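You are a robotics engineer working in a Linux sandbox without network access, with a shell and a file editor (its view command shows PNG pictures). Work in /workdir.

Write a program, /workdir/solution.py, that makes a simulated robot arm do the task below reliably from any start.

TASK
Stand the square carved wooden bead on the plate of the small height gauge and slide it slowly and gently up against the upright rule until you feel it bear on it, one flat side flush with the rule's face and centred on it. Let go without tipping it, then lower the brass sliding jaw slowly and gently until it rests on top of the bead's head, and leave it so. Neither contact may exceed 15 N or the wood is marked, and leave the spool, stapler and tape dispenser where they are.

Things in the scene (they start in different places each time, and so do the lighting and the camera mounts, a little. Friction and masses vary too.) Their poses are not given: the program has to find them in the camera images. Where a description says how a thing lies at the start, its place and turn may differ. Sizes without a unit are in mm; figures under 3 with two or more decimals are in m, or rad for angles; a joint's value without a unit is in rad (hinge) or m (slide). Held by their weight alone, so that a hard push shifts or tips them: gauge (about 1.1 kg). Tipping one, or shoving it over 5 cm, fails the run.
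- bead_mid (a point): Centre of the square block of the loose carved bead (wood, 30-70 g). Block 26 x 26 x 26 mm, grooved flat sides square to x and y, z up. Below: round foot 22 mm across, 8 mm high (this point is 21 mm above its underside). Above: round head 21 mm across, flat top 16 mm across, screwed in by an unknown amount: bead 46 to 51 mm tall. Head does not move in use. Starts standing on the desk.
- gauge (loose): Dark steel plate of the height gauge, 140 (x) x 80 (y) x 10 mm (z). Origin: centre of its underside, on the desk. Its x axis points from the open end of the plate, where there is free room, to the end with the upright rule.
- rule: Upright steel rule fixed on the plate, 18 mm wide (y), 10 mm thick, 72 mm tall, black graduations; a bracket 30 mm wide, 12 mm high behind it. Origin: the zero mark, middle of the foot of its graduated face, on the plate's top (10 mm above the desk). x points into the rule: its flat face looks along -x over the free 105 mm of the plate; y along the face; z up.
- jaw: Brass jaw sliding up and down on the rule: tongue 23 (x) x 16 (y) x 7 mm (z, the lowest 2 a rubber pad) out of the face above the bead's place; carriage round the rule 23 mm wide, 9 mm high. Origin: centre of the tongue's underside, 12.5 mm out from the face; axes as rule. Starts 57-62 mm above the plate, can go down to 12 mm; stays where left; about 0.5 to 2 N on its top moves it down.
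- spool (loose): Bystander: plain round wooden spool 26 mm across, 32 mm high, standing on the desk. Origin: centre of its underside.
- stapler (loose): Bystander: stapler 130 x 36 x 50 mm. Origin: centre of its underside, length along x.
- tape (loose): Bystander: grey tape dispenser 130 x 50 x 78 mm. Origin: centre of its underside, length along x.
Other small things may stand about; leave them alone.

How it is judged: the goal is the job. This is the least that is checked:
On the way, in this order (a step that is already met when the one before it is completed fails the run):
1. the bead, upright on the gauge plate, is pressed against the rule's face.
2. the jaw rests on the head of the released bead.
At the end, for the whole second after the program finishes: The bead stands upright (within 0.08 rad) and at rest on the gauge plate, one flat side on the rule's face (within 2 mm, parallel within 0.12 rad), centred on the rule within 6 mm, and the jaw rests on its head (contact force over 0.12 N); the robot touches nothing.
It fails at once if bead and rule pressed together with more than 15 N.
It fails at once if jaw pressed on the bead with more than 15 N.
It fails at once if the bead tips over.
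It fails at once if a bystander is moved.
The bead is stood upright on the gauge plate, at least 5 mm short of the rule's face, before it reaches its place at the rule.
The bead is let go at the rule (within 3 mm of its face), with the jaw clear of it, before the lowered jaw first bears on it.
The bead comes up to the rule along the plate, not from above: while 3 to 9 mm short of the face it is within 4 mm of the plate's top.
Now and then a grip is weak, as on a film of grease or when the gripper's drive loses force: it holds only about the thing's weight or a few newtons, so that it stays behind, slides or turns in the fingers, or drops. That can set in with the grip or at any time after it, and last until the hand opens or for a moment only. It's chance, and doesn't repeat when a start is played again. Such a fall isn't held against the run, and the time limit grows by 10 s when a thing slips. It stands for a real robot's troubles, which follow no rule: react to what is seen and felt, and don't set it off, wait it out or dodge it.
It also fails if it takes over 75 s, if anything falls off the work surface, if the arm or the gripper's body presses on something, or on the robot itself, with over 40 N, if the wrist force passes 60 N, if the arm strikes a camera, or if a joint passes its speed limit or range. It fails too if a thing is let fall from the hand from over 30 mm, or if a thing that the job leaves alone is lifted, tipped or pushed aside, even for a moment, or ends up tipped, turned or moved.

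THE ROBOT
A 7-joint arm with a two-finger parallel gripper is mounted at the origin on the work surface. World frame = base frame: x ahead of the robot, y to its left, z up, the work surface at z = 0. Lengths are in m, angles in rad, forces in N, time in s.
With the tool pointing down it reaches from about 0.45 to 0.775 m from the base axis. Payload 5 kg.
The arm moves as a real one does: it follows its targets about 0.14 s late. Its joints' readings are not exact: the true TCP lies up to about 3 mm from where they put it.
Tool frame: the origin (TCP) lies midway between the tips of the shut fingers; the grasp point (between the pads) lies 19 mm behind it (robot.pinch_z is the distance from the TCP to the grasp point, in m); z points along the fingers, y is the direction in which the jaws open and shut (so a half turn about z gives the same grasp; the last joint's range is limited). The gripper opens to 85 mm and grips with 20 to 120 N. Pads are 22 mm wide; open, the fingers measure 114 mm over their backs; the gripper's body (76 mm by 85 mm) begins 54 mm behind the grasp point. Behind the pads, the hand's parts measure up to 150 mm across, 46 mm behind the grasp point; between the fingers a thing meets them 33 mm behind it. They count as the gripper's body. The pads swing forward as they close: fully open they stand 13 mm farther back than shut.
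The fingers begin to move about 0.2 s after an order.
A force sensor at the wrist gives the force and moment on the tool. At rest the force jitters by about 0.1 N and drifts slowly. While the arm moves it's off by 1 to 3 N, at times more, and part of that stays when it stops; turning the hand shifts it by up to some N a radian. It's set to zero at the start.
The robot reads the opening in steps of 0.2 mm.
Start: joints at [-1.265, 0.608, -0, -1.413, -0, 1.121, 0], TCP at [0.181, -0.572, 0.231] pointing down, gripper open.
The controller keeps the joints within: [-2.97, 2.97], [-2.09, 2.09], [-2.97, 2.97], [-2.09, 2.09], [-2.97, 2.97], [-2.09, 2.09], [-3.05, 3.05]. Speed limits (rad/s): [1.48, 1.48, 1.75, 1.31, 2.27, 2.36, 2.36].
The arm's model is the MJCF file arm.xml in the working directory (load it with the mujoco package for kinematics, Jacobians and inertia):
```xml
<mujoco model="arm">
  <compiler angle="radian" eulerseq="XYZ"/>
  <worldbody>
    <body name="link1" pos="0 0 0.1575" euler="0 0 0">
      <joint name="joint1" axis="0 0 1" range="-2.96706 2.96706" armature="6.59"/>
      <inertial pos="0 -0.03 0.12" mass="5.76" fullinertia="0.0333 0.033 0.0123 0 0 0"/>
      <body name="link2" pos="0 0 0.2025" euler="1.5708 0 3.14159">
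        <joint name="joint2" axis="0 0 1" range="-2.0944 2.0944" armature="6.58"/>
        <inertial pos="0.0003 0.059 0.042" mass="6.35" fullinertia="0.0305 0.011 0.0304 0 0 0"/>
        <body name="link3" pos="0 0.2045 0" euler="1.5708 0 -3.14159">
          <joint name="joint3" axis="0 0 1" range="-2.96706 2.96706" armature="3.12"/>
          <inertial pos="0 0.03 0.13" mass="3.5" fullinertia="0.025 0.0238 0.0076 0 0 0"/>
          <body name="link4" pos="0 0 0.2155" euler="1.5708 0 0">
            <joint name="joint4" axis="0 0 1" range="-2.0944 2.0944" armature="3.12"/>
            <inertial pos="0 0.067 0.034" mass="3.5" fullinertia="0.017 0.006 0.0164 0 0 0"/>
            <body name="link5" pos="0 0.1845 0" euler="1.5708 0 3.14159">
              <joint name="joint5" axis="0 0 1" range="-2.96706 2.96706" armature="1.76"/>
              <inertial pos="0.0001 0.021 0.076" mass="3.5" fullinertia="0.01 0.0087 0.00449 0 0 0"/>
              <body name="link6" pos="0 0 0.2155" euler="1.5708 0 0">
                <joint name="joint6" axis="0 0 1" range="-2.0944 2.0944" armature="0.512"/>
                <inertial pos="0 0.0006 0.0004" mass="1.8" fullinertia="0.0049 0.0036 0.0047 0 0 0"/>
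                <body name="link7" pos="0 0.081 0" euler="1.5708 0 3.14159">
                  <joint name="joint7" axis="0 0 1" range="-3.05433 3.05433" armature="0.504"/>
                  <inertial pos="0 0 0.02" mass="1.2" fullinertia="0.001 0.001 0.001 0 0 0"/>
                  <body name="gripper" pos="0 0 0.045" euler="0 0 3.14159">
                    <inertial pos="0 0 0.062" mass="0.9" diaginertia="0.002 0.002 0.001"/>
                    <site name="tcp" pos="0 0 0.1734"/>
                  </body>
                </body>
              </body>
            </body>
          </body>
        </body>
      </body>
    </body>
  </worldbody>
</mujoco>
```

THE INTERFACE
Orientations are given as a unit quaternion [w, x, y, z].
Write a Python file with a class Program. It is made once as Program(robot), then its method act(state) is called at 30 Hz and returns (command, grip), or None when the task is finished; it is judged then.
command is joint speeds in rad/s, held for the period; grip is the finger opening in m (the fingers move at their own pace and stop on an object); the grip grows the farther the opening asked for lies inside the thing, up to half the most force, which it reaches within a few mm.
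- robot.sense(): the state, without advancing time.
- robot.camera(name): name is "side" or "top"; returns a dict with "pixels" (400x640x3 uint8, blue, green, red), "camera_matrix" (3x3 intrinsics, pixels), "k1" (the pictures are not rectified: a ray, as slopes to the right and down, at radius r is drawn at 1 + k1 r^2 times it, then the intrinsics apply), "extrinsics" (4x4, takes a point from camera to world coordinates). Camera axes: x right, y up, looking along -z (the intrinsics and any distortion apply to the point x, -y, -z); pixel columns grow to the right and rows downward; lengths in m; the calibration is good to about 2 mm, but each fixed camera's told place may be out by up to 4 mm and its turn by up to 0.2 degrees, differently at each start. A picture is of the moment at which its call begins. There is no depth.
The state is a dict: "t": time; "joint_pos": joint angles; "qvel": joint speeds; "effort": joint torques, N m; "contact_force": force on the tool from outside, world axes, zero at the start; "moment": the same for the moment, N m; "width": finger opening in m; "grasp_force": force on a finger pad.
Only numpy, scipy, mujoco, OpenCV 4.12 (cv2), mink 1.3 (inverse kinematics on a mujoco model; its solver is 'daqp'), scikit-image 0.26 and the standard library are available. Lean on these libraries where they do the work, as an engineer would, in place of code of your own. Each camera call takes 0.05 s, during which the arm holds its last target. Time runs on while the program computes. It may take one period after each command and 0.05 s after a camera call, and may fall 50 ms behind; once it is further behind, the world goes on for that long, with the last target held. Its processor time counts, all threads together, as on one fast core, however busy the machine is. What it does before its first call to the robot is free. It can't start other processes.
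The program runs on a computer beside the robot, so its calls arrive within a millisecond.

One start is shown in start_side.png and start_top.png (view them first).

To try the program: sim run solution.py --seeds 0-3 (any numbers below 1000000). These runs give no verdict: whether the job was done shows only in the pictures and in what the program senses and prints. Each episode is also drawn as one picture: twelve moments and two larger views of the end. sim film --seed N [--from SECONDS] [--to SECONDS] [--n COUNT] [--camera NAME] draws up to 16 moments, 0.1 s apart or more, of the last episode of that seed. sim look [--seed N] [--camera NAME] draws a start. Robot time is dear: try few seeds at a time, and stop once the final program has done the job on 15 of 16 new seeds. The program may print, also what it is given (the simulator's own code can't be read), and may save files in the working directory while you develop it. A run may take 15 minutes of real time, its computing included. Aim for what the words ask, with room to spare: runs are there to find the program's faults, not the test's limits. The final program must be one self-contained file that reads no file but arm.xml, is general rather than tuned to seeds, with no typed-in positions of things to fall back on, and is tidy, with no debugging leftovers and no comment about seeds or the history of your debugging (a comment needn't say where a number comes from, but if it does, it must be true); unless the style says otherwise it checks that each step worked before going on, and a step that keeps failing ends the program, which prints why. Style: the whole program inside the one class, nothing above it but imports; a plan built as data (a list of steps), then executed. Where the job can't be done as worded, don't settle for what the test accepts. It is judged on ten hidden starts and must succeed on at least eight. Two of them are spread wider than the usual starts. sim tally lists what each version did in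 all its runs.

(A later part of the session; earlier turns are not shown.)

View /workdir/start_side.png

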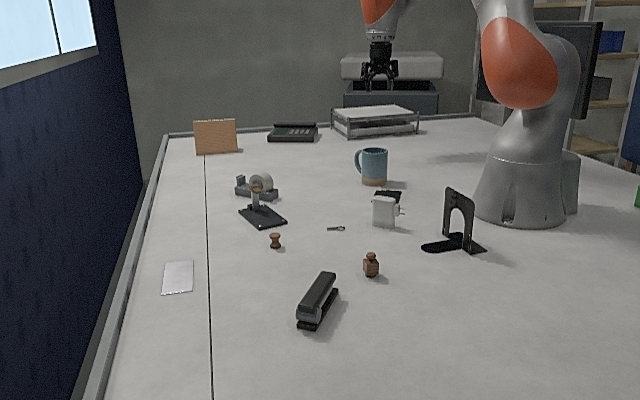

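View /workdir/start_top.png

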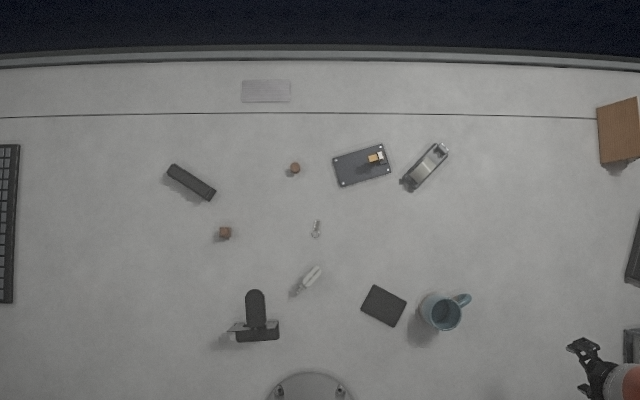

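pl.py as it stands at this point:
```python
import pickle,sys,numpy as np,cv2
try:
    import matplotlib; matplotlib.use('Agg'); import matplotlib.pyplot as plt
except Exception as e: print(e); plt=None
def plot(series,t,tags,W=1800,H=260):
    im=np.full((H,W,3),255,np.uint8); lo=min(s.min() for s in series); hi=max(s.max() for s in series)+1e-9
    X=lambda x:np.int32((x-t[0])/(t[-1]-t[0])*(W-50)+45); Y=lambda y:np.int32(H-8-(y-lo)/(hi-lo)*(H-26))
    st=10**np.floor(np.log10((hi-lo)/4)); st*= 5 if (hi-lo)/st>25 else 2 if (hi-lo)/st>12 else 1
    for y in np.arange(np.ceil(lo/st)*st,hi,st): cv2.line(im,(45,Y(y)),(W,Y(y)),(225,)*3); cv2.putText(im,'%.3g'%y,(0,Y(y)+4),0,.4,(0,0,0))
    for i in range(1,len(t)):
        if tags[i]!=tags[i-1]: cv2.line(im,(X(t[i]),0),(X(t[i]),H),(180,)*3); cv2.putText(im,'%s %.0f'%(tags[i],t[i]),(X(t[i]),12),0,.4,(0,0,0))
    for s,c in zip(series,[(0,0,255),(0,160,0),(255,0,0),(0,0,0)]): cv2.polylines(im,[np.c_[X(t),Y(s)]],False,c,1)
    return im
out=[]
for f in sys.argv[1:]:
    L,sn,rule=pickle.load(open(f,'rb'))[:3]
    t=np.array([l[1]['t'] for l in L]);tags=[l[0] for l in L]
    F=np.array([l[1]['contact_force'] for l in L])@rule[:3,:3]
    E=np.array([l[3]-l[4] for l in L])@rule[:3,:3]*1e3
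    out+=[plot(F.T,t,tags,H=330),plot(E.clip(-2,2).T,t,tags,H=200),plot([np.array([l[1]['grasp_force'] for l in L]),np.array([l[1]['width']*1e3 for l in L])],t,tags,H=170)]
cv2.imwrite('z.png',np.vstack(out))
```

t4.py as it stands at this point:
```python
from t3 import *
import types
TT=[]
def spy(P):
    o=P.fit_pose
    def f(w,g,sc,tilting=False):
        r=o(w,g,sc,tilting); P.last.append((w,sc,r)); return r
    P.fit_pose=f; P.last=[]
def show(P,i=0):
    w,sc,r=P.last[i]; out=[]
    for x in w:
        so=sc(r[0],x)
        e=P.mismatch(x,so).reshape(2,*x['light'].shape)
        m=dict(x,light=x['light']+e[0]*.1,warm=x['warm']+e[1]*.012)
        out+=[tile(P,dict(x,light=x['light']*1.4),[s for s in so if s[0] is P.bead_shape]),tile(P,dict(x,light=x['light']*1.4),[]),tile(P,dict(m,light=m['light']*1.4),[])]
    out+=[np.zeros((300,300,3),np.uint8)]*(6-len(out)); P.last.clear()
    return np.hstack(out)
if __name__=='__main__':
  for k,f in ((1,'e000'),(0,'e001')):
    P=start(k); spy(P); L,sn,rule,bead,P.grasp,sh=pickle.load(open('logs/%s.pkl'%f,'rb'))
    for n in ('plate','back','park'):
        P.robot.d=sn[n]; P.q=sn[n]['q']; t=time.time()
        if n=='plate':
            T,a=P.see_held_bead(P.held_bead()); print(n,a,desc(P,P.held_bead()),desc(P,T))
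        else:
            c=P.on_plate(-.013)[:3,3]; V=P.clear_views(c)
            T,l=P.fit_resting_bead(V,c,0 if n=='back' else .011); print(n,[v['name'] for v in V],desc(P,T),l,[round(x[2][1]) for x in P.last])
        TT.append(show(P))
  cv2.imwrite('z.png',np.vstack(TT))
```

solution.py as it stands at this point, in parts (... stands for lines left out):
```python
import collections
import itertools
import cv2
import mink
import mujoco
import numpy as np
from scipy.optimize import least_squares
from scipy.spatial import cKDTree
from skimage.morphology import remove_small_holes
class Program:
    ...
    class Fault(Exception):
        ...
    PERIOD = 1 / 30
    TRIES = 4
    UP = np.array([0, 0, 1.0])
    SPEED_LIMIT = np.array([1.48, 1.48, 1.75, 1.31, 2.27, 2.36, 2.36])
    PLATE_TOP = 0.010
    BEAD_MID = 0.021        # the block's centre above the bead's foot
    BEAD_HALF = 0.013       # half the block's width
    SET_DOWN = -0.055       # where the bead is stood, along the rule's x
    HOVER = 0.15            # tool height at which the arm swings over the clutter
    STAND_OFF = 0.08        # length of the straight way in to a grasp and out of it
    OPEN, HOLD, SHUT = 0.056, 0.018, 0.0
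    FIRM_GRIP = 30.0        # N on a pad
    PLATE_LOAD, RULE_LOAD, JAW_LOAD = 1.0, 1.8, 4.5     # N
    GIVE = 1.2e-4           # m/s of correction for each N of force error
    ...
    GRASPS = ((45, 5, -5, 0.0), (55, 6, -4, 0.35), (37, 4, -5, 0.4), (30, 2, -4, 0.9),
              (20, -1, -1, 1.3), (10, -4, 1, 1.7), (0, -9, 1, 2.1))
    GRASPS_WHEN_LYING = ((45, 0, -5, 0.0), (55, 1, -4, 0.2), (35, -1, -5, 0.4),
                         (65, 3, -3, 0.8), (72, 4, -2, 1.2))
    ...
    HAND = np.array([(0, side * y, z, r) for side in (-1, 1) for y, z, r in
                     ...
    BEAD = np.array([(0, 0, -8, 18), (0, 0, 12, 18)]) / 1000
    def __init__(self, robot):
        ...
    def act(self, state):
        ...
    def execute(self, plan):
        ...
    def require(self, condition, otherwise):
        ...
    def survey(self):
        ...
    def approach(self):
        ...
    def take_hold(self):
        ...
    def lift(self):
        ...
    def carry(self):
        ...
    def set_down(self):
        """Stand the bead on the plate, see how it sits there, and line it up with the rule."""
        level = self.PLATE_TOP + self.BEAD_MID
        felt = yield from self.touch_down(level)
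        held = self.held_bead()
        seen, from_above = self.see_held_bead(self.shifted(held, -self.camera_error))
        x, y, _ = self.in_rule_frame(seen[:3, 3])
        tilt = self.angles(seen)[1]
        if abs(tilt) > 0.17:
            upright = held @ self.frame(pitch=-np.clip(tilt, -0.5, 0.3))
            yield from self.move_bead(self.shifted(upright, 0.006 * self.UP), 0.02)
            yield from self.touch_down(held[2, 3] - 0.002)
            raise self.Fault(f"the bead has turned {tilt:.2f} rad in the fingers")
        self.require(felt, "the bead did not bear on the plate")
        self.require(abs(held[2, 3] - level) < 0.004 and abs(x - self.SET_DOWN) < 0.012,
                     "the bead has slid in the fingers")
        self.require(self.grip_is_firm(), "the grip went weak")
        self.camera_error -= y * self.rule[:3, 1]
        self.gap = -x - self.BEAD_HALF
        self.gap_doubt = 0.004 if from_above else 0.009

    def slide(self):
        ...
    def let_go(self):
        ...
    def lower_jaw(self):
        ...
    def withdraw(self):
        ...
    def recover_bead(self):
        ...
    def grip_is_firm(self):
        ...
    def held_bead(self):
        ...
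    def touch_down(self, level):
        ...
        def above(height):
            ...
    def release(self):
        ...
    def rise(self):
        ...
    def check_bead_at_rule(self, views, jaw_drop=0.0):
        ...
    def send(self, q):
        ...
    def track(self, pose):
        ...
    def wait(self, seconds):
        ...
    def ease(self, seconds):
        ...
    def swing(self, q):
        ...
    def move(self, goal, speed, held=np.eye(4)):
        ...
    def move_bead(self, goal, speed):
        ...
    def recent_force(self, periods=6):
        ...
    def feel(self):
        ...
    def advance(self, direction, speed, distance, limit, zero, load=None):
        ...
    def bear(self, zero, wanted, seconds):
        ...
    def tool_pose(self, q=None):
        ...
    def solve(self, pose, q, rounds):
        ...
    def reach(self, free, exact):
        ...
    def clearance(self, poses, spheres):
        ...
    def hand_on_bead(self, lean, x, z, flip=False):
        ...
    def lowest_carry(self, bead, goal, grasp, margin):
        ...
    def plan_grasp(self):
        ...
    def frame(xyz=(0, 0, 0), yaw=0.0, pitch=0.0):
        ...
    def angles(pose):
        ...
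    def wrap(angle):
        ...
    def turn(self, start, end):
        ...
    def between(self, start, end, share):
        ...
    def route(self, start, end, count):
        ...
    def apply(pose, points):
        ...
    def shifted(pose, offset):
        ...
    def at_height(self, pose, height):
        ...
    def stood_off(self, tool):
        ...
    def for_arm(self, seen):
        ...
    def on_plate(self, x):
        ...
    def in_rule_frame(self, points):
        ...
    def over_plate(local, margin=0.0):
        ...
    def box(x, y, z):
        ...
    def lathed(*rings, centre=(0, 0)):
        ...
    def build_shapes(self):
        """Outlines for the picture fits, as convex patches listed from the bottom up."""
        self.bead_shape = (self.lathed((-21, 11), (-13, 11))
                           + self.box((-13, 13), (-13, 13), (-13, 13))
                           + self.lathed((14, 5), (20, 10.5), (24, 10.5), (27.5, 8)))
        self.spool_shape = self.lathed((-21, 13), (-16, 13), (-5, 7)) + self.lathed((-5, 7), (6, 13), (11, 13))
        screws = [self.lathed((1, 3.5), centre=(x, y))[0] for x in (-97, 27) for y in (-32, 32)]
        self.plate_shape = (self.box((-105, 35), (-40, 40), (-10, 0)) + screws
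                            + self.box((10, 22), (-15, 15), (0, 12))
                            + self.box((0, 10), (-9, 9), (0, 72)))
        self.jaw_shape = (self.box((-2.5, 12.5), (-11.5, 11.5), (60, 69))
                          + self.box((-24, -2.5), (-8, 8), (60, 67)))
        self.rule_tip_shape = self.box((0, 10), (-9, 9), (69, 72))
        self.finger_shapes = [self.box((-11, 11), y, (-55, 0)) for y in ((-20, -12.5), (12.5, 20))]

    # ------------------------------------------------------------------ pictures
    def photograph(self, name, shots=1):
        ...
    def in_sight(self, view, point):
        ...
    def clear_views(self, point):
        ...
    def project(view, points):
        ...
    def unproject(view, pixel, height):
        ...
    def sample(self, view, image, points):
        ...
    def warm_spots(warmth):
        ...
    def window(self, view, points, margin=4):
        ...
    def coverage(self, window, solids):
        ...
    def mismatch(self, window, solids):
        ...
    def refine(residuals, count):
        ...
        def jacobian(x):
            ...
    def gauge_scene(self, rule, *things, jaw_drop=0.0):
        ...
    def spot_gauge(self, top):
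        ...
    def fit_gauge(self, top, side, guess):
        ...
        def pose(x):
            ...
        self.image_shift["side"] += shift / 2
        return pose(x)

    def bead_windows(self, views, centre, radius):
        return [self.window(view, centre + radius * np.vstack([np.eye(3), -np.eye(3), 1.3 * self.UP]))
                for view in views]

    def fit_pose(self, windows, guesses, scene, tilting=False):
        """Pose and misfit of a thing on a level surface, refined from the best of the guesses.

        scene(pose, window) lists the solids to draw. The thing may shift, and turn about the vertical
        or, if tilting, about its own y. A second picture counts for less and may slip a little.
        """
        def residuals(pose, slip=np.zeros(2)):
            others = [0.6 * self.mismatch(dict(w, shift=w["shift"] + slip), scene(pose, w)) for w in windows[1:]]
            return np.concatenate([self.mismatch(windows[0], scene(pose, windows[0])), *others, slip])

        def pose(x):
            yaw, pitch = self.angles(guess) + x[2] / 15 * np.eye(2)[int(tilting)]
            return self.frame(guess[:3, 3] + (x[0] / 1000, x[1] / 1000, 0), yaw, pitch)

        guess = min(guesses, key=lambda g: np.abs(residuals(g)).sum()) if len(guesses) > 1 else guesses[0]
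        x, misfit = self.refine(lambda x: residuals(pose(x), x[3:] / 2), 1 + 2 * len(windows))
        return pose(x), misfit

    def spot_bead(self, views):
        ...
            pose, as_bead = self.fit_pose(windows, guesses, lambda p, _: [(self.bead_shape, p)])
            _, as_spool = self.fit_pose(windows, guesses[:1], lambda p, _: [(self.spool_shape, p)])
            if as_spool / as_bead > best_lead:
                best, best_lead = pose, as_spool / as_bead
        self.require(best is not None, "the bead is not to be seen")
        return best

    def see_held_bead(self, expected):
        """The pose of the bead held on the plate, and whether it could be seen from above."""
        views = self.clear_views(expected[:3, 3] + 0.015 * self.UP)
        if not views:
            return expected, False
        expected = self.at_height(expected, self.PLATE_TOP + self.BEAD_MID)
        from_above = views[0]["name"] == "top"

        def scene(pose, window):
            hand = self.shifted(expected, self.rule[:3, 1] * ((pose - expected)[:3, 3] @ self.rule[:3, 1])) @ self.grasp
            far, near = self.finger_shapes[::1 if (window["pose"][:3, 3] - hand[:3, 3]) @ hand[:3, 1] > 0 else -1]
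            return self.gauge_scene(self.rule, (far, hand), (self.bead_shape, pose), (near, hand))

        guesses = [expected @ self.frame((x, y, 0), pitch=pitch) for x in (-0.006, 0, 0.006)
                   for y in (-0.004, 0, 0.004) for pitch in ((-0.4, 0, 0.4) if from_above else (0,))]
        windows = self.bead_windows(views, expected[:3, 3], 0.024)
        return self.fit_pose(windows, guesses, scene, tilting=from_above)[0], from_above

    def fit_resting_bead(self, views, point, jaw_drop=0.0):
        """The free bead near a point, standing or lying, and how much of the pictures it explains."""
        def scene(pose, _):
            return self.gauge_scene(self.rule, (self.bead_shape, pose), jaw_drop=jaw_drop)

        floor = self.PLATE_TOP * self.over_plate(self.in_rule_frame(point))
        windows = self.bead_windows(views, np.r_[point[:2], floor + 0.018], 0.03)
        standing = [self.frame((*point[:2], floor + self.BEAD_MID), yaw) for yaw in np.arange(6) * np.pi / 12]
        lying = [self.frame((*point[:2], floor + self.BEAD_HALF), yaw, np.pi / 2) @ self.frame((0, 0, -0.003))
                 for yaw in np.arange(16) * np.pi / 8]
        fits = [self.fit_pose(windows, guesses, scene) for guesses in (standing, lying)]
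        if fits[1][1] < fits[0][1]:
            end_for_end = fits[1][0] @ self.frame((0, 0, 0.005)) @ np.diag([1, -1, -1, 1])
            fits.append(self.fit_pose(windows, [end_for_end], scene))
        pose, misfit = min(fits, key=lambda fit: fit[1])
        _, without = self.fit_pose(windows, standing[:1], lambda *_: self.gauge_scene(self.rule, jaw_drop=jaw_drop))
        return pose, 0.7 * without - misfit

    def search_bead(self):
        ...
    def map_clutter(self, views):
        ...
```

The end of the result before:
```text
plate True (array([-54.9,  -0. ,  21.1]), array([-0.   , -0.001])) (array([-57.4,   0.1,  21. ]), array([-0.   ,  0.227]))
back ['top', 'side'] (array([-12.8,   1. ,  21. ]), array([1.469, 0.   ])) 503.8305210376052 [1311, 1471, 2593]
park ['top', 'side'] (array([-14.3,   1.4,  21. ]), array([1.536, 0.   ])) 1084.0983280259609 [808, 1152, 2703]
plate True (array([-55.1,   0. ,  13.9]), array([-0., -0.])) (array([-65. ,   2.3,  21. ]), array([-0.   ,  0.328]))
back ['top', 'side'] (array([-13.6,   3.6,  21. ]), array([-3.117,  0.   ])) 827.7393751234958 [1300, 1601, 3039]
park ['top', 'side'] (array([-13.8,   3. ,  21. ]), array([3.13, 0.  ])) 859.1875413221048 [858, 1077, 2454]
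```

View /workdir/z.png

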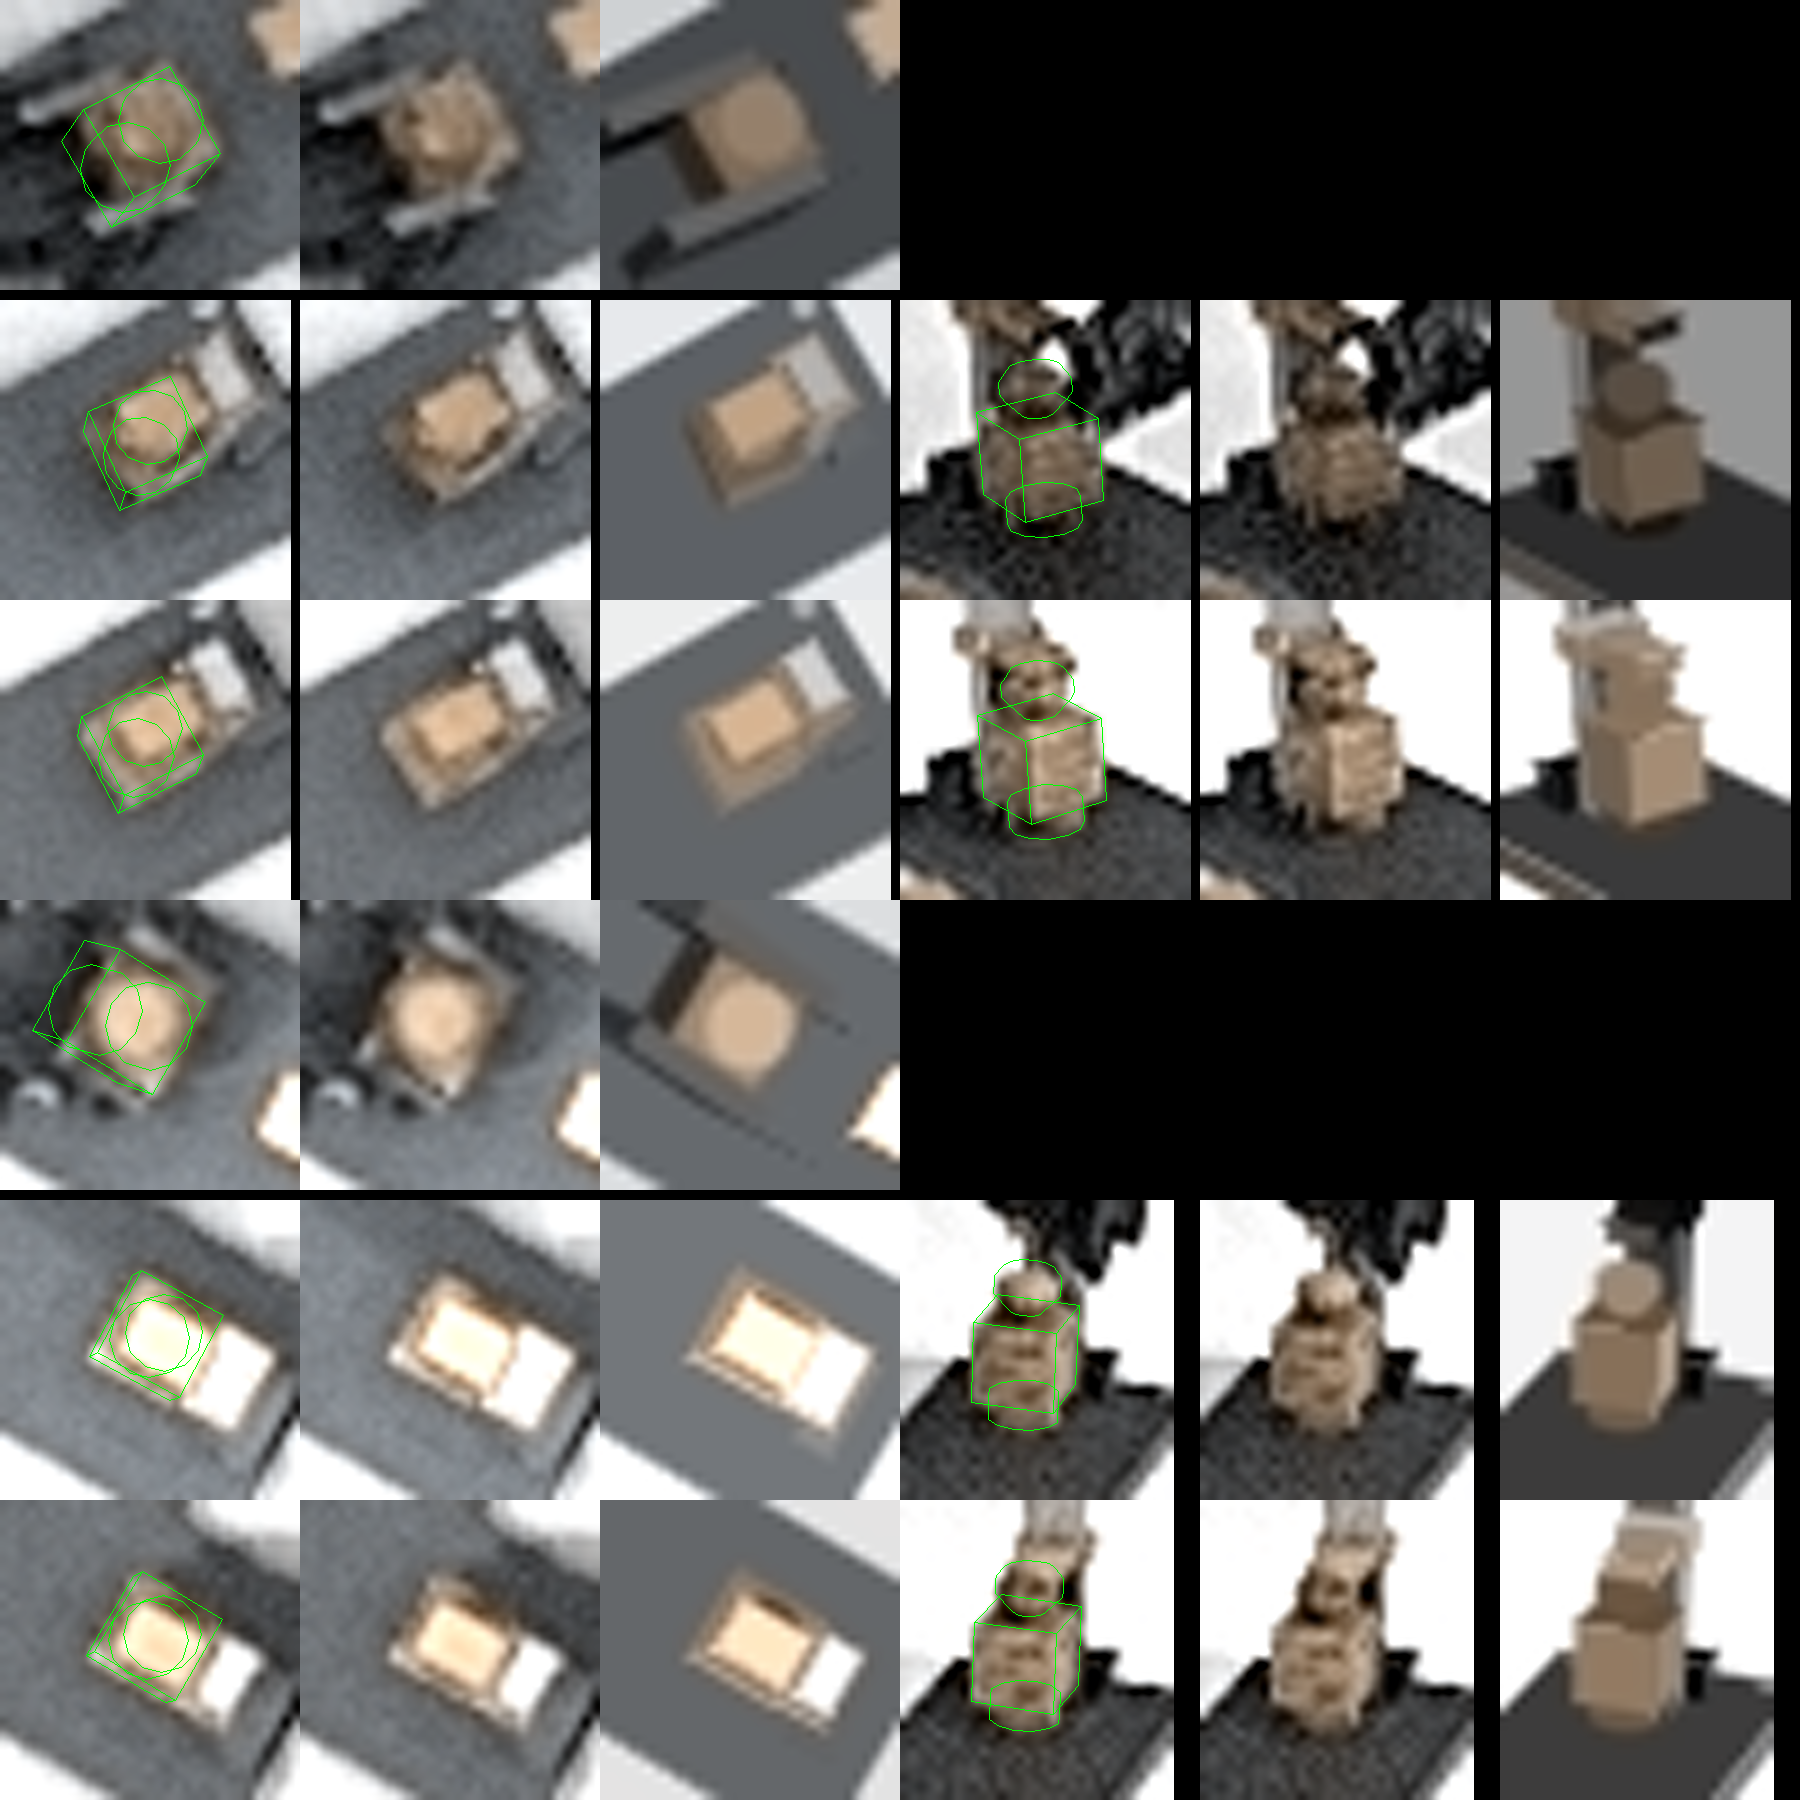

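```bash
cd /workdir; python3 - <<'E'
s=open('solution.py').read()
s=s.replace('''for y in ((-20, -12.5), (12.5, 20))]
''','''for y in ((-20, -12.5), (12.5, 20))]
        self.hand_shade_shape = self.box((-60, -4), (-26, 26), (0, 1))[-1:]
''')
a=s.index("    def see_held_bead("); b=s.index("    def fit_resting_bead(")
s=s[:a]+'''    def see_held_bead(self, expected):
        """The pose of the bead held on the plate, and whether it could be seen from above.

        Only a gross tilt shows, so the bead counts as upright unless a tilted one fits much better.
        """
        views = self.clear_views(expected[:3, 3] + 0.015 * self.UP)
        if not views:
            return expected, False
        upright = self.at_height(expected, self.PLATE_TOP + self.BEAD_MID)

        def scene(pose, window):
            centred = self.shifted(expected, expected[:3, 1] * ((pose - expected)[:3, 3] @ expected[:3, 1]))
            hand = centred @ self.grasp
            facing = (window["pose"][:3, 3] - hand[:3, 3]) @ hand[:3, 1] > 0
            far, near = self.finger_shapes[::1 if facing else -1]
            return self.gauge_scene(self.rule, (self.hand_shade_shape, centred), (far, hand),
                                    (self.bead_shape, pose), (near, hand))

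        windows = self.bead_windows(views, upright[:3, 3], 0.024)
        guesses = [upright @ self.frame((x, y, 0)) for x in (-0.006, 0, 0.006) for y in (-0.004, 0, 0.004)]
        pose, misfit = self.fit_pose(windows, guesses, scene, freedom=(0, 0))
        guesses = [pose @ self.frame((-0.012 * pitch, 0, 0), pitch=pitch) for pitch in (-0.8, -0.4, 0.4, 0.8)]
        tilted, tilted_misfit = self.fit_pose(windows, guesses, scene, freedom=(0, 1))
        gross = abs(self.angles(tilted)[1]) > 0.3 and tilted_misfit < 0.85 * misfit
        return tilted if gross else pose, views[0]["name"] == "top"

'''+s[b:]
s=s.replace("scene, tilting=False):","scene, freedom=(1, 0)):").replace("x[2] / 15 * np.eye(2)[int(tilting)]","np.multiply(freedom, x[2] / 15)")
s=s.replace('''The thing may shift, and turn about the vertical
        or, if tilting, about its own y. A second''','''The thing may shift, and freedom says whether
        it may yaw or pitch. A second''')
s=s.replace("x[3:] / 2), 1 + 2","x[3:] / 2), 1 + 2").replace("*others, slip])","*others, slip])")
s=s.replace("if abs(tilt) > 0.17:","if abs(tilt) > 0.3:")
s=s.replace('''        fits = [self.fit_pose(windows, guesses, scene) for guesses in (standing, lying)]
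        if fits[1][1] < fits[0][1]:
            end_for_end = fits[1][0] @ self.frame((0, 0, 0.005)) @ np.diag([1, -1, -1, 1])
            fits.append(self.fit_pose(windows, [end_for_end], scene))
        pose, misfit = min(fits, key=lambda fit: fit[1])
''','''        pose, misfit = self.fit_pose(windows, standing, scene)
        fallen = self.fit_pose(windows, lying, scene)
        end_for_end = fallen[0] @ self.frame((0, 0, 0.005)) @ np.diag([1, -1, -1, 1])
        fallen = min(fallen, self.fit_pose(windows, [end_for_end], scene), key=lambda fit: fit[1])
        if fallen[1] < 0.93 * misfit:
            pose, misfit = fallen
''')
s=s.replace('''        _, without = self.fit_pose(windows, standing[:1], lambda *_: self.gauge_scene(self.rule, jaw_drop=jaw_drop))
        return pose, 0.7 * without''','''        _, without = self.fit_pose(windows, [pose], lambda *_: self.gauge_scene(self.rule, jaw_drop=jaw_drop))
        return pose, 0.75 * without''')
open('solution.py','w').write(s)
E
sed -i 's/def f(w,g,sc,tilting=False)/def f(w,g,sc,**k)/; s/o(w,g,sc,tilting)/o(w,g,sc,**k)/; s/desc(P,T))$/desc(P,T),[(round(x[2][1]),desc(P,x[2][0])) for x in P.last])/' t4.py
export OPENBLAS_NUM_THREADS=1; python3 t4.py
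cat > wrap.py <<'E'

Base=Program
import pickle,os,sys
class Program(Base):
    def __init__(s,robot):
        s.L=[];s.shots=[];s.fits=[];s.tag='';s.id=None
        class R:
            def sense(_): return robot.sense()
            def camera(_,n):
                c=robot.camera(n); s.shots.append((s.state['t'],s.tag,n,c,s.q.copy())); return c
        Base.__init__(s,R())
    def execute(s,plan):
        def tagged(n,a):
            def g():
                s.tag=n
                yield from a()
            return g
        yield from Base.execute(s,[(n,tagged(n,a),r and tagged('rec',r),b) for n,a,r,b in plan])
        s.dump()
    def dump(s):
        if s.id is None: s.id='%d_%d'%(s.rule[0,3]*1e3,-s.rule[1,3]*1e3); print('log',s.id)
        pickle.dump((s.L,s.shots,s.rule,s.fits,s.grasp,s.image_shift),open('logs/%s.pkl'%s.id,'wb'))
        t=[l[0] for l in s.L]; F=np.array([l[1]['contact_force'] for l in s.L])
        for n,d in (('slide',-s.rule[:3,0]),('lower jaw',s.UP)):
            i=[k for k,x in enumerate(t) if x==n]
            if len(i)>90: f=F[i[-90:]]@d; print(' peak',n,round(f.max()-np.median(f[:30]),1),end='')
        print()
    def act(s,st):
        r=Base.act(s,st)
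        s.L.append((s.tag,st,s.q.copy(),s.tool_pose(st['joint_pos'])[:3,3],s.tool_pose()[:3,3]))
        if len(s.L)==2150: s.dump()
        return r
    def d(s,T): return '%s %s'%((s.in_rule_frame(T[:3,3])*1e3).round(1),s.turn(s.rule,T).round(2))
    def fit_pose(s,w,g,sc,**k):
        r=Base.fit_pose(s,w,g,sc,**k); s.fits.append((s.tag,w,[sc(r[0],x) for x in w],r)); return r
    def plan_grasp(s):
        q=Base.plan_grasp(s); print(' plan t%.1f lean %.0f h %.3f'%(s.state['t'],np.degrees(np.arccos(-s.grasp[2,2])),s.carry_height),s.d(s.bead),'rule',s.rule[:2,3].round(3),s.angles(s.rule)[0].round(2)); return q
    def see_held_bead(s,e):
        n=len(s.fits); r=Base.see_held_bead(s,e); print(' held',s.d(e),'seen',s.d(r[0]),r[1],[(round(f[3][1]),float(s.angles(f[3][0])[1].round(2))) for f in s.fits[n:]],'w',s.state['width']); return r
    def fit_resting_bead(s,v,p,j=0.):
        n=len(s.fits); r=Base.fit_resting_bead(s,v,p,j); print(' rest',s.tag,[x['name'] for x in v],s.d(r[0]),round(r[1]),[round(f[3][1]) for f in s.fits[n:]]); return r
    def slide(s):
        a=s.held_bead()[:3,3]
        yield from Base.slide(s)
        print(' slid %.1f of %.1f'%((s.held_bead()[:3,3]-a)@s.rule[:3,0]*1e3,s.gap*1e3))
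    def withdraw(s):
        print(' jaw z %.1f'%(s.tool_pose()[2,3]*1e3-10.8))
        yield from Base.withdraw(s)
E
cat solution.py wrap.py > dev.py; time sim run dev.py --seeds 2-5
```

```text
plate True (array([-54.9,  -0. ,  21.1]), array([-0.   , -0.001])) (array([-54.3,   0.2,  21. ]), array([-0.   , -0.001])) [(346, (array([-54.3,   0.2,  21. ]), array([-0.   , -0.001]))), (335, (array([-56.6,   0.1,  21. ]), array([-0.   ,  0.176])))]
back ['top', 'side'] (array([-12.8,   1. ,  21. ]), array([1.469, 0.   ])) 633.4879404310452 [1311, 1471, 1494, 2593]
park ['top', 'side'] (array([-14.3,   1.4,  21. ]), array([1.536, 0.   ])) 1219.2468876834946 [808, 1152, 1173, 2703]
plate True (array([-55.1,   0. ,  13.9]), array([-0., -0.])) (array([-60.5,   2.7,  21. ]), array([-0., -0.])) [(678, (array([-60.5,   2.7,  21. ]), array([-0., -0.]))), (654, (array([-59.4,   2.7,  21. ]), array([-0.   , -0.127])))]
back ['top', 'side'] (array([-13.6,   3.6,  21. ]), array([-3.117,  0.   ])) 979.7001784687618 [1300, 1601, 1666, 3039]
park ['top', 'side'] (array([-13.8,   3. ,  21. ]), array([3.13, 0.  ])) 981.8636540063274 [858, 1077, 1139, 2454]
seed 2: ran (46.89 s, 1.16 s of it while the program computed)
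  peaks (forces smoothed over 0.04 s; joint_speed as a share of its limit): {'wrist_N': 5.31, 'joint_speed': 0.69}
  printed:
     plan t0.1 lean 45 h 0.070 [-526.5 -135.8   11. ] [-0.01  0.  ] rule [ 0.421 -0.267] -2.02
     held [-55.    0.   20.7] [-0.  0.] seen [-51.9   5.1  21. ] [-0.  0.] True [(827, 0.0), (850, -0.87)] w 0.02461
     slid 40.9 of 38.9
     rest let go ['top', 'side'] [-13.7   0.9  21. ] [-3.14  0.  ] 1033 [938, 1040, 1033, 2629]
     jaw z 56.0
     rest withdraw ['side'] [-19.4   0.3  21. ] [-3.07  0.  ] 637 [594, 717, 716, 1641]
    43.5 s, withdraw: the bead is 6.4 mm short, 0.3 mm aside and 0.07 rad askew
     jaw z 109.2
     rest withdraw ['side'] [-19.3   0.4  21. ] [-3.07  0.  ] 634 [612, 746, 745, 1662]
    44.4 s, withdraw: the bead is 6.3 mm short, 0.4 mm aside and 0.07 rad askew
     jaw z 109.2
     rest withdraw ['side'] [-18.7   0.3  21. ] [-3.09  0.  ] 636 [598, 725, 724, 1645]
    Done after 45.2 s.
    log 421_266
     peak slide 2.4 peak lower jaw 5.1
seed 3: ran (56.79 s, 1.06 s of it while the program computed)
  peaks (forces smoothed over 0.04 s; joint_speed as a share of its limit): {'wrist_N': 11.17, 'joint_speed': 0.68}
  printed:
     plan t0.1 lean 20 h 0.160 [-396.7  -18.1   11. ] [-0.91  0.  ] rule [ 0.443 -0.178] -1.42
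    7.1 s, grip: the grip is weak
     rest rec ['top', 'side'] [-394.1  -14.7   11. ] [2.28 0.  ] 3420 [3542, 3980, 3894, 9283]
     plan t9.0 lean 20 h 0.160 [-394.1  -14.7   11. ] [-0.86  0.  ] rule [ 0.443 -0.178] -1.42
     held [-55.    0.   20.9] [-0.  0.] seen [-50.4   1.   21. ] [-0.  0.] False [(855, 0.0), (850, 0.06)] w 0.024396
     slid 37.6 of 37.4
     rest let go ['side'] [-13.4   0.4  21. ] [1.51 0.  ] 847 [653, 927, 929, 2000]
     jaw z 58.3
     rest withdraw ['side'] [-16.6   2.1  21. ] [1.53 0.  ] 721 [563, 710, 711, 1713]
    Done after 55.1 s.
    log 442_178
     peak slide 2.2 peak lower jaw 6.1
seed 4: ran (48.19 s, 1.09 s of it while the program computed)
  peaks (forces smoothed over 0.04 s; joint_speed as a share of its limit): {'wrist_N': 6.99, 'joint_speed': 0.69}
  printed:
     plan t0.1 lean 30 h 0.120 [-400.8 -179.6   11. ] [0.72 0.  ] rule [ 0.509 -0.165] -2.03
     held [-55.    0.   21.2] [0. 0.] seen [-52.7  -2.   21. ] [0. 0.] True [(930, 0.0), (912, 0.28)] w 0.024824
     slid 42.8 of 39.7
     rest let go ['top', 'side'] [-13.4   0.7  21. ] [3.13 0.  ] 547 [1008, 1063, 1059, 2074]
     jaw z 58.3
     rest withdraw ['side'] [-13.8  -0.4  21. ] [3.14 0.  ] 185 [432, 497, 495, 822]
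    Done after 46.5 s.
    log 509_164
     peak slide 1.9 peak lower jaw 4.2
seed 5: ran (46.18 s, 0.97 s of it while the program computed)
  peaks (forces smoothed over 0.04 s; joint_speed as a share of its limit): {'wrist_N': 4.22, 'joint_speed': 0.69}
  printed:
     plan t0.1 lean 45 h 0.070 [-482.6 -188.1   11. ] [0.73 0.  ] rule [ 0.62  -0.256] -1.81
     held [-55.    0.   21.2] [-0.  0.] seen [-52.5  -1.4  21. ] [-0.  0.] True [(330, 0.0), (330, -0.0)] w 0.024824
     slid 41.6 of 39.5
     rest let go ['top', 'side'] [-13.9   0.2  21. ] [-3.13  0.  ] 759 [773, 871, 849, 2044]
     jaw z 55.1
     rest withdraw ['side'] [-14.1   0.5  21. ] [3.12 0.  ] 439 [550, 670, 674, 1319]
    Done after 44.6 s.
    log 620_256
     peak slide 1.7 peak lower jaw 3.8
seed 2 drawn, picture: /workdir/pics/film_22_2.png
seed 3 drawn, picture: /workdir/pics/film_22_3.png
seed 4 drawn, picture: /workdir/pics/film_22_4.png
seed 5 drawn, picture: /workdir/pics/film_22_5.png
4 run

real	2m28.985s
user	0m0.055s
sys	0m0.024s
```

View /workdir/pics/film_22_2.png

```bash
cd /workdir; python3 pl.py logs/421_266.pkl logs/442_178.pkl; cp z.png z2.png
cat > t5.py <<'E'
from t4 import *
P=Program(Fake(0)); R=[]
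for f in sys.argv[1:]:
    L,shots,rule,fits,g,sh=pickle.load(open('logs/%s.pkl'%f,'rb')); prev=None; row=[]
    for tag,w,so,r in fits:
        if tag!=prev and tag!='survey':
            for x,s in zip(w,so):
                row.append(tile(P,dict(x,light=x['light']*1.3),[a for a in s if len(a[0])==8],S=240))
        prev=tag
    row=(row+[np.zeros((240,240,3),np.uint8)]*8)[:8]; R.append(np.hstack(row))
cv2.imwrite('z.png',np.vstack(R))
E
python3 t5.py 421_266 442_178 509_164 620_256
```

View /workdir/z.png

View /workdir/z2.png

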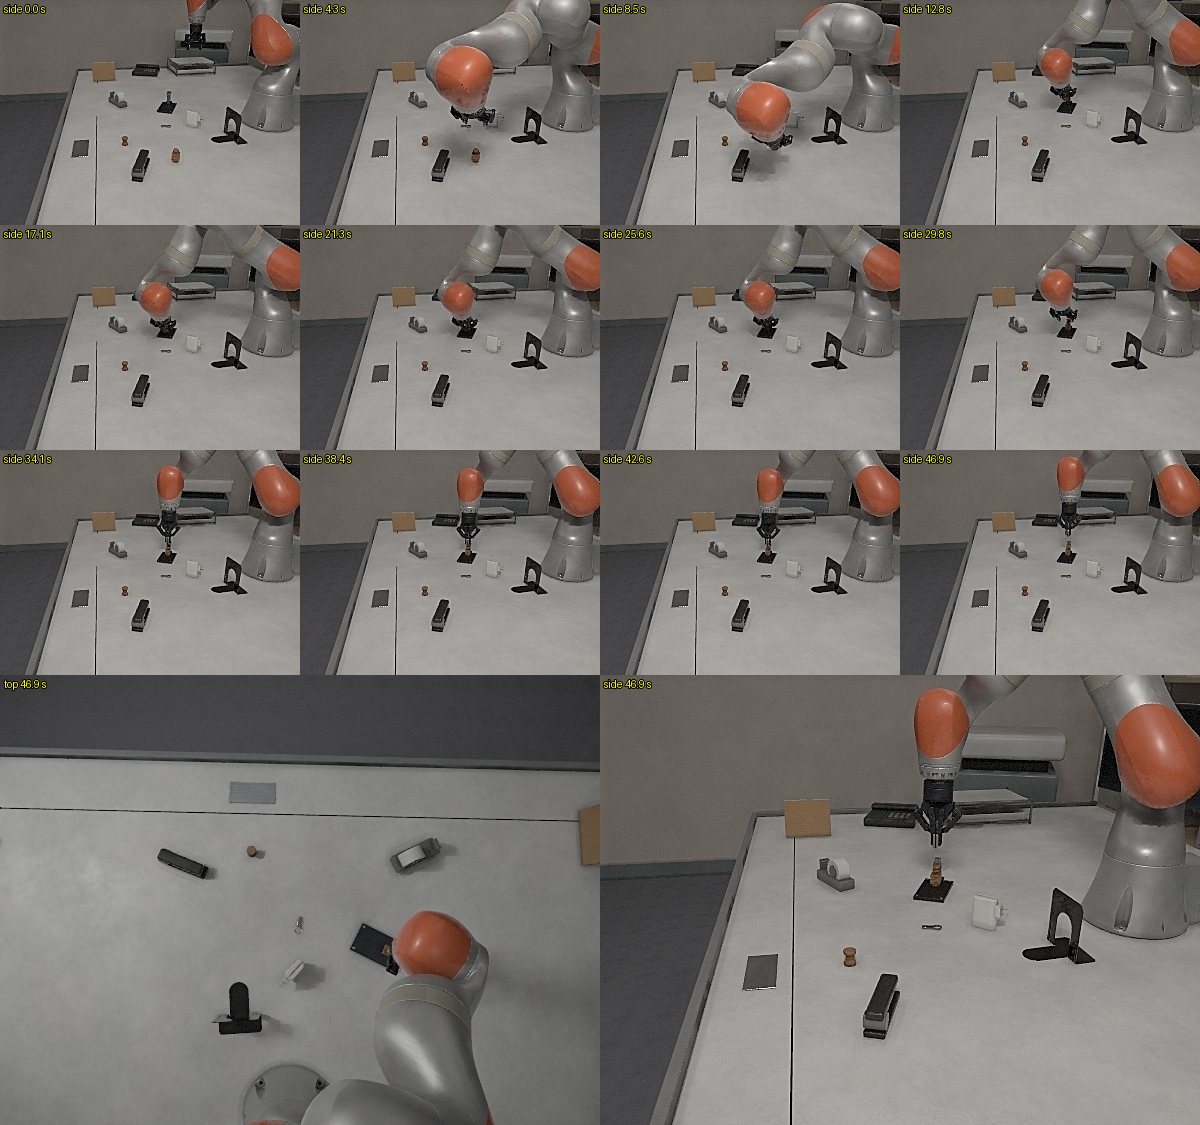

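```text
No module named 'matplotlib'
```

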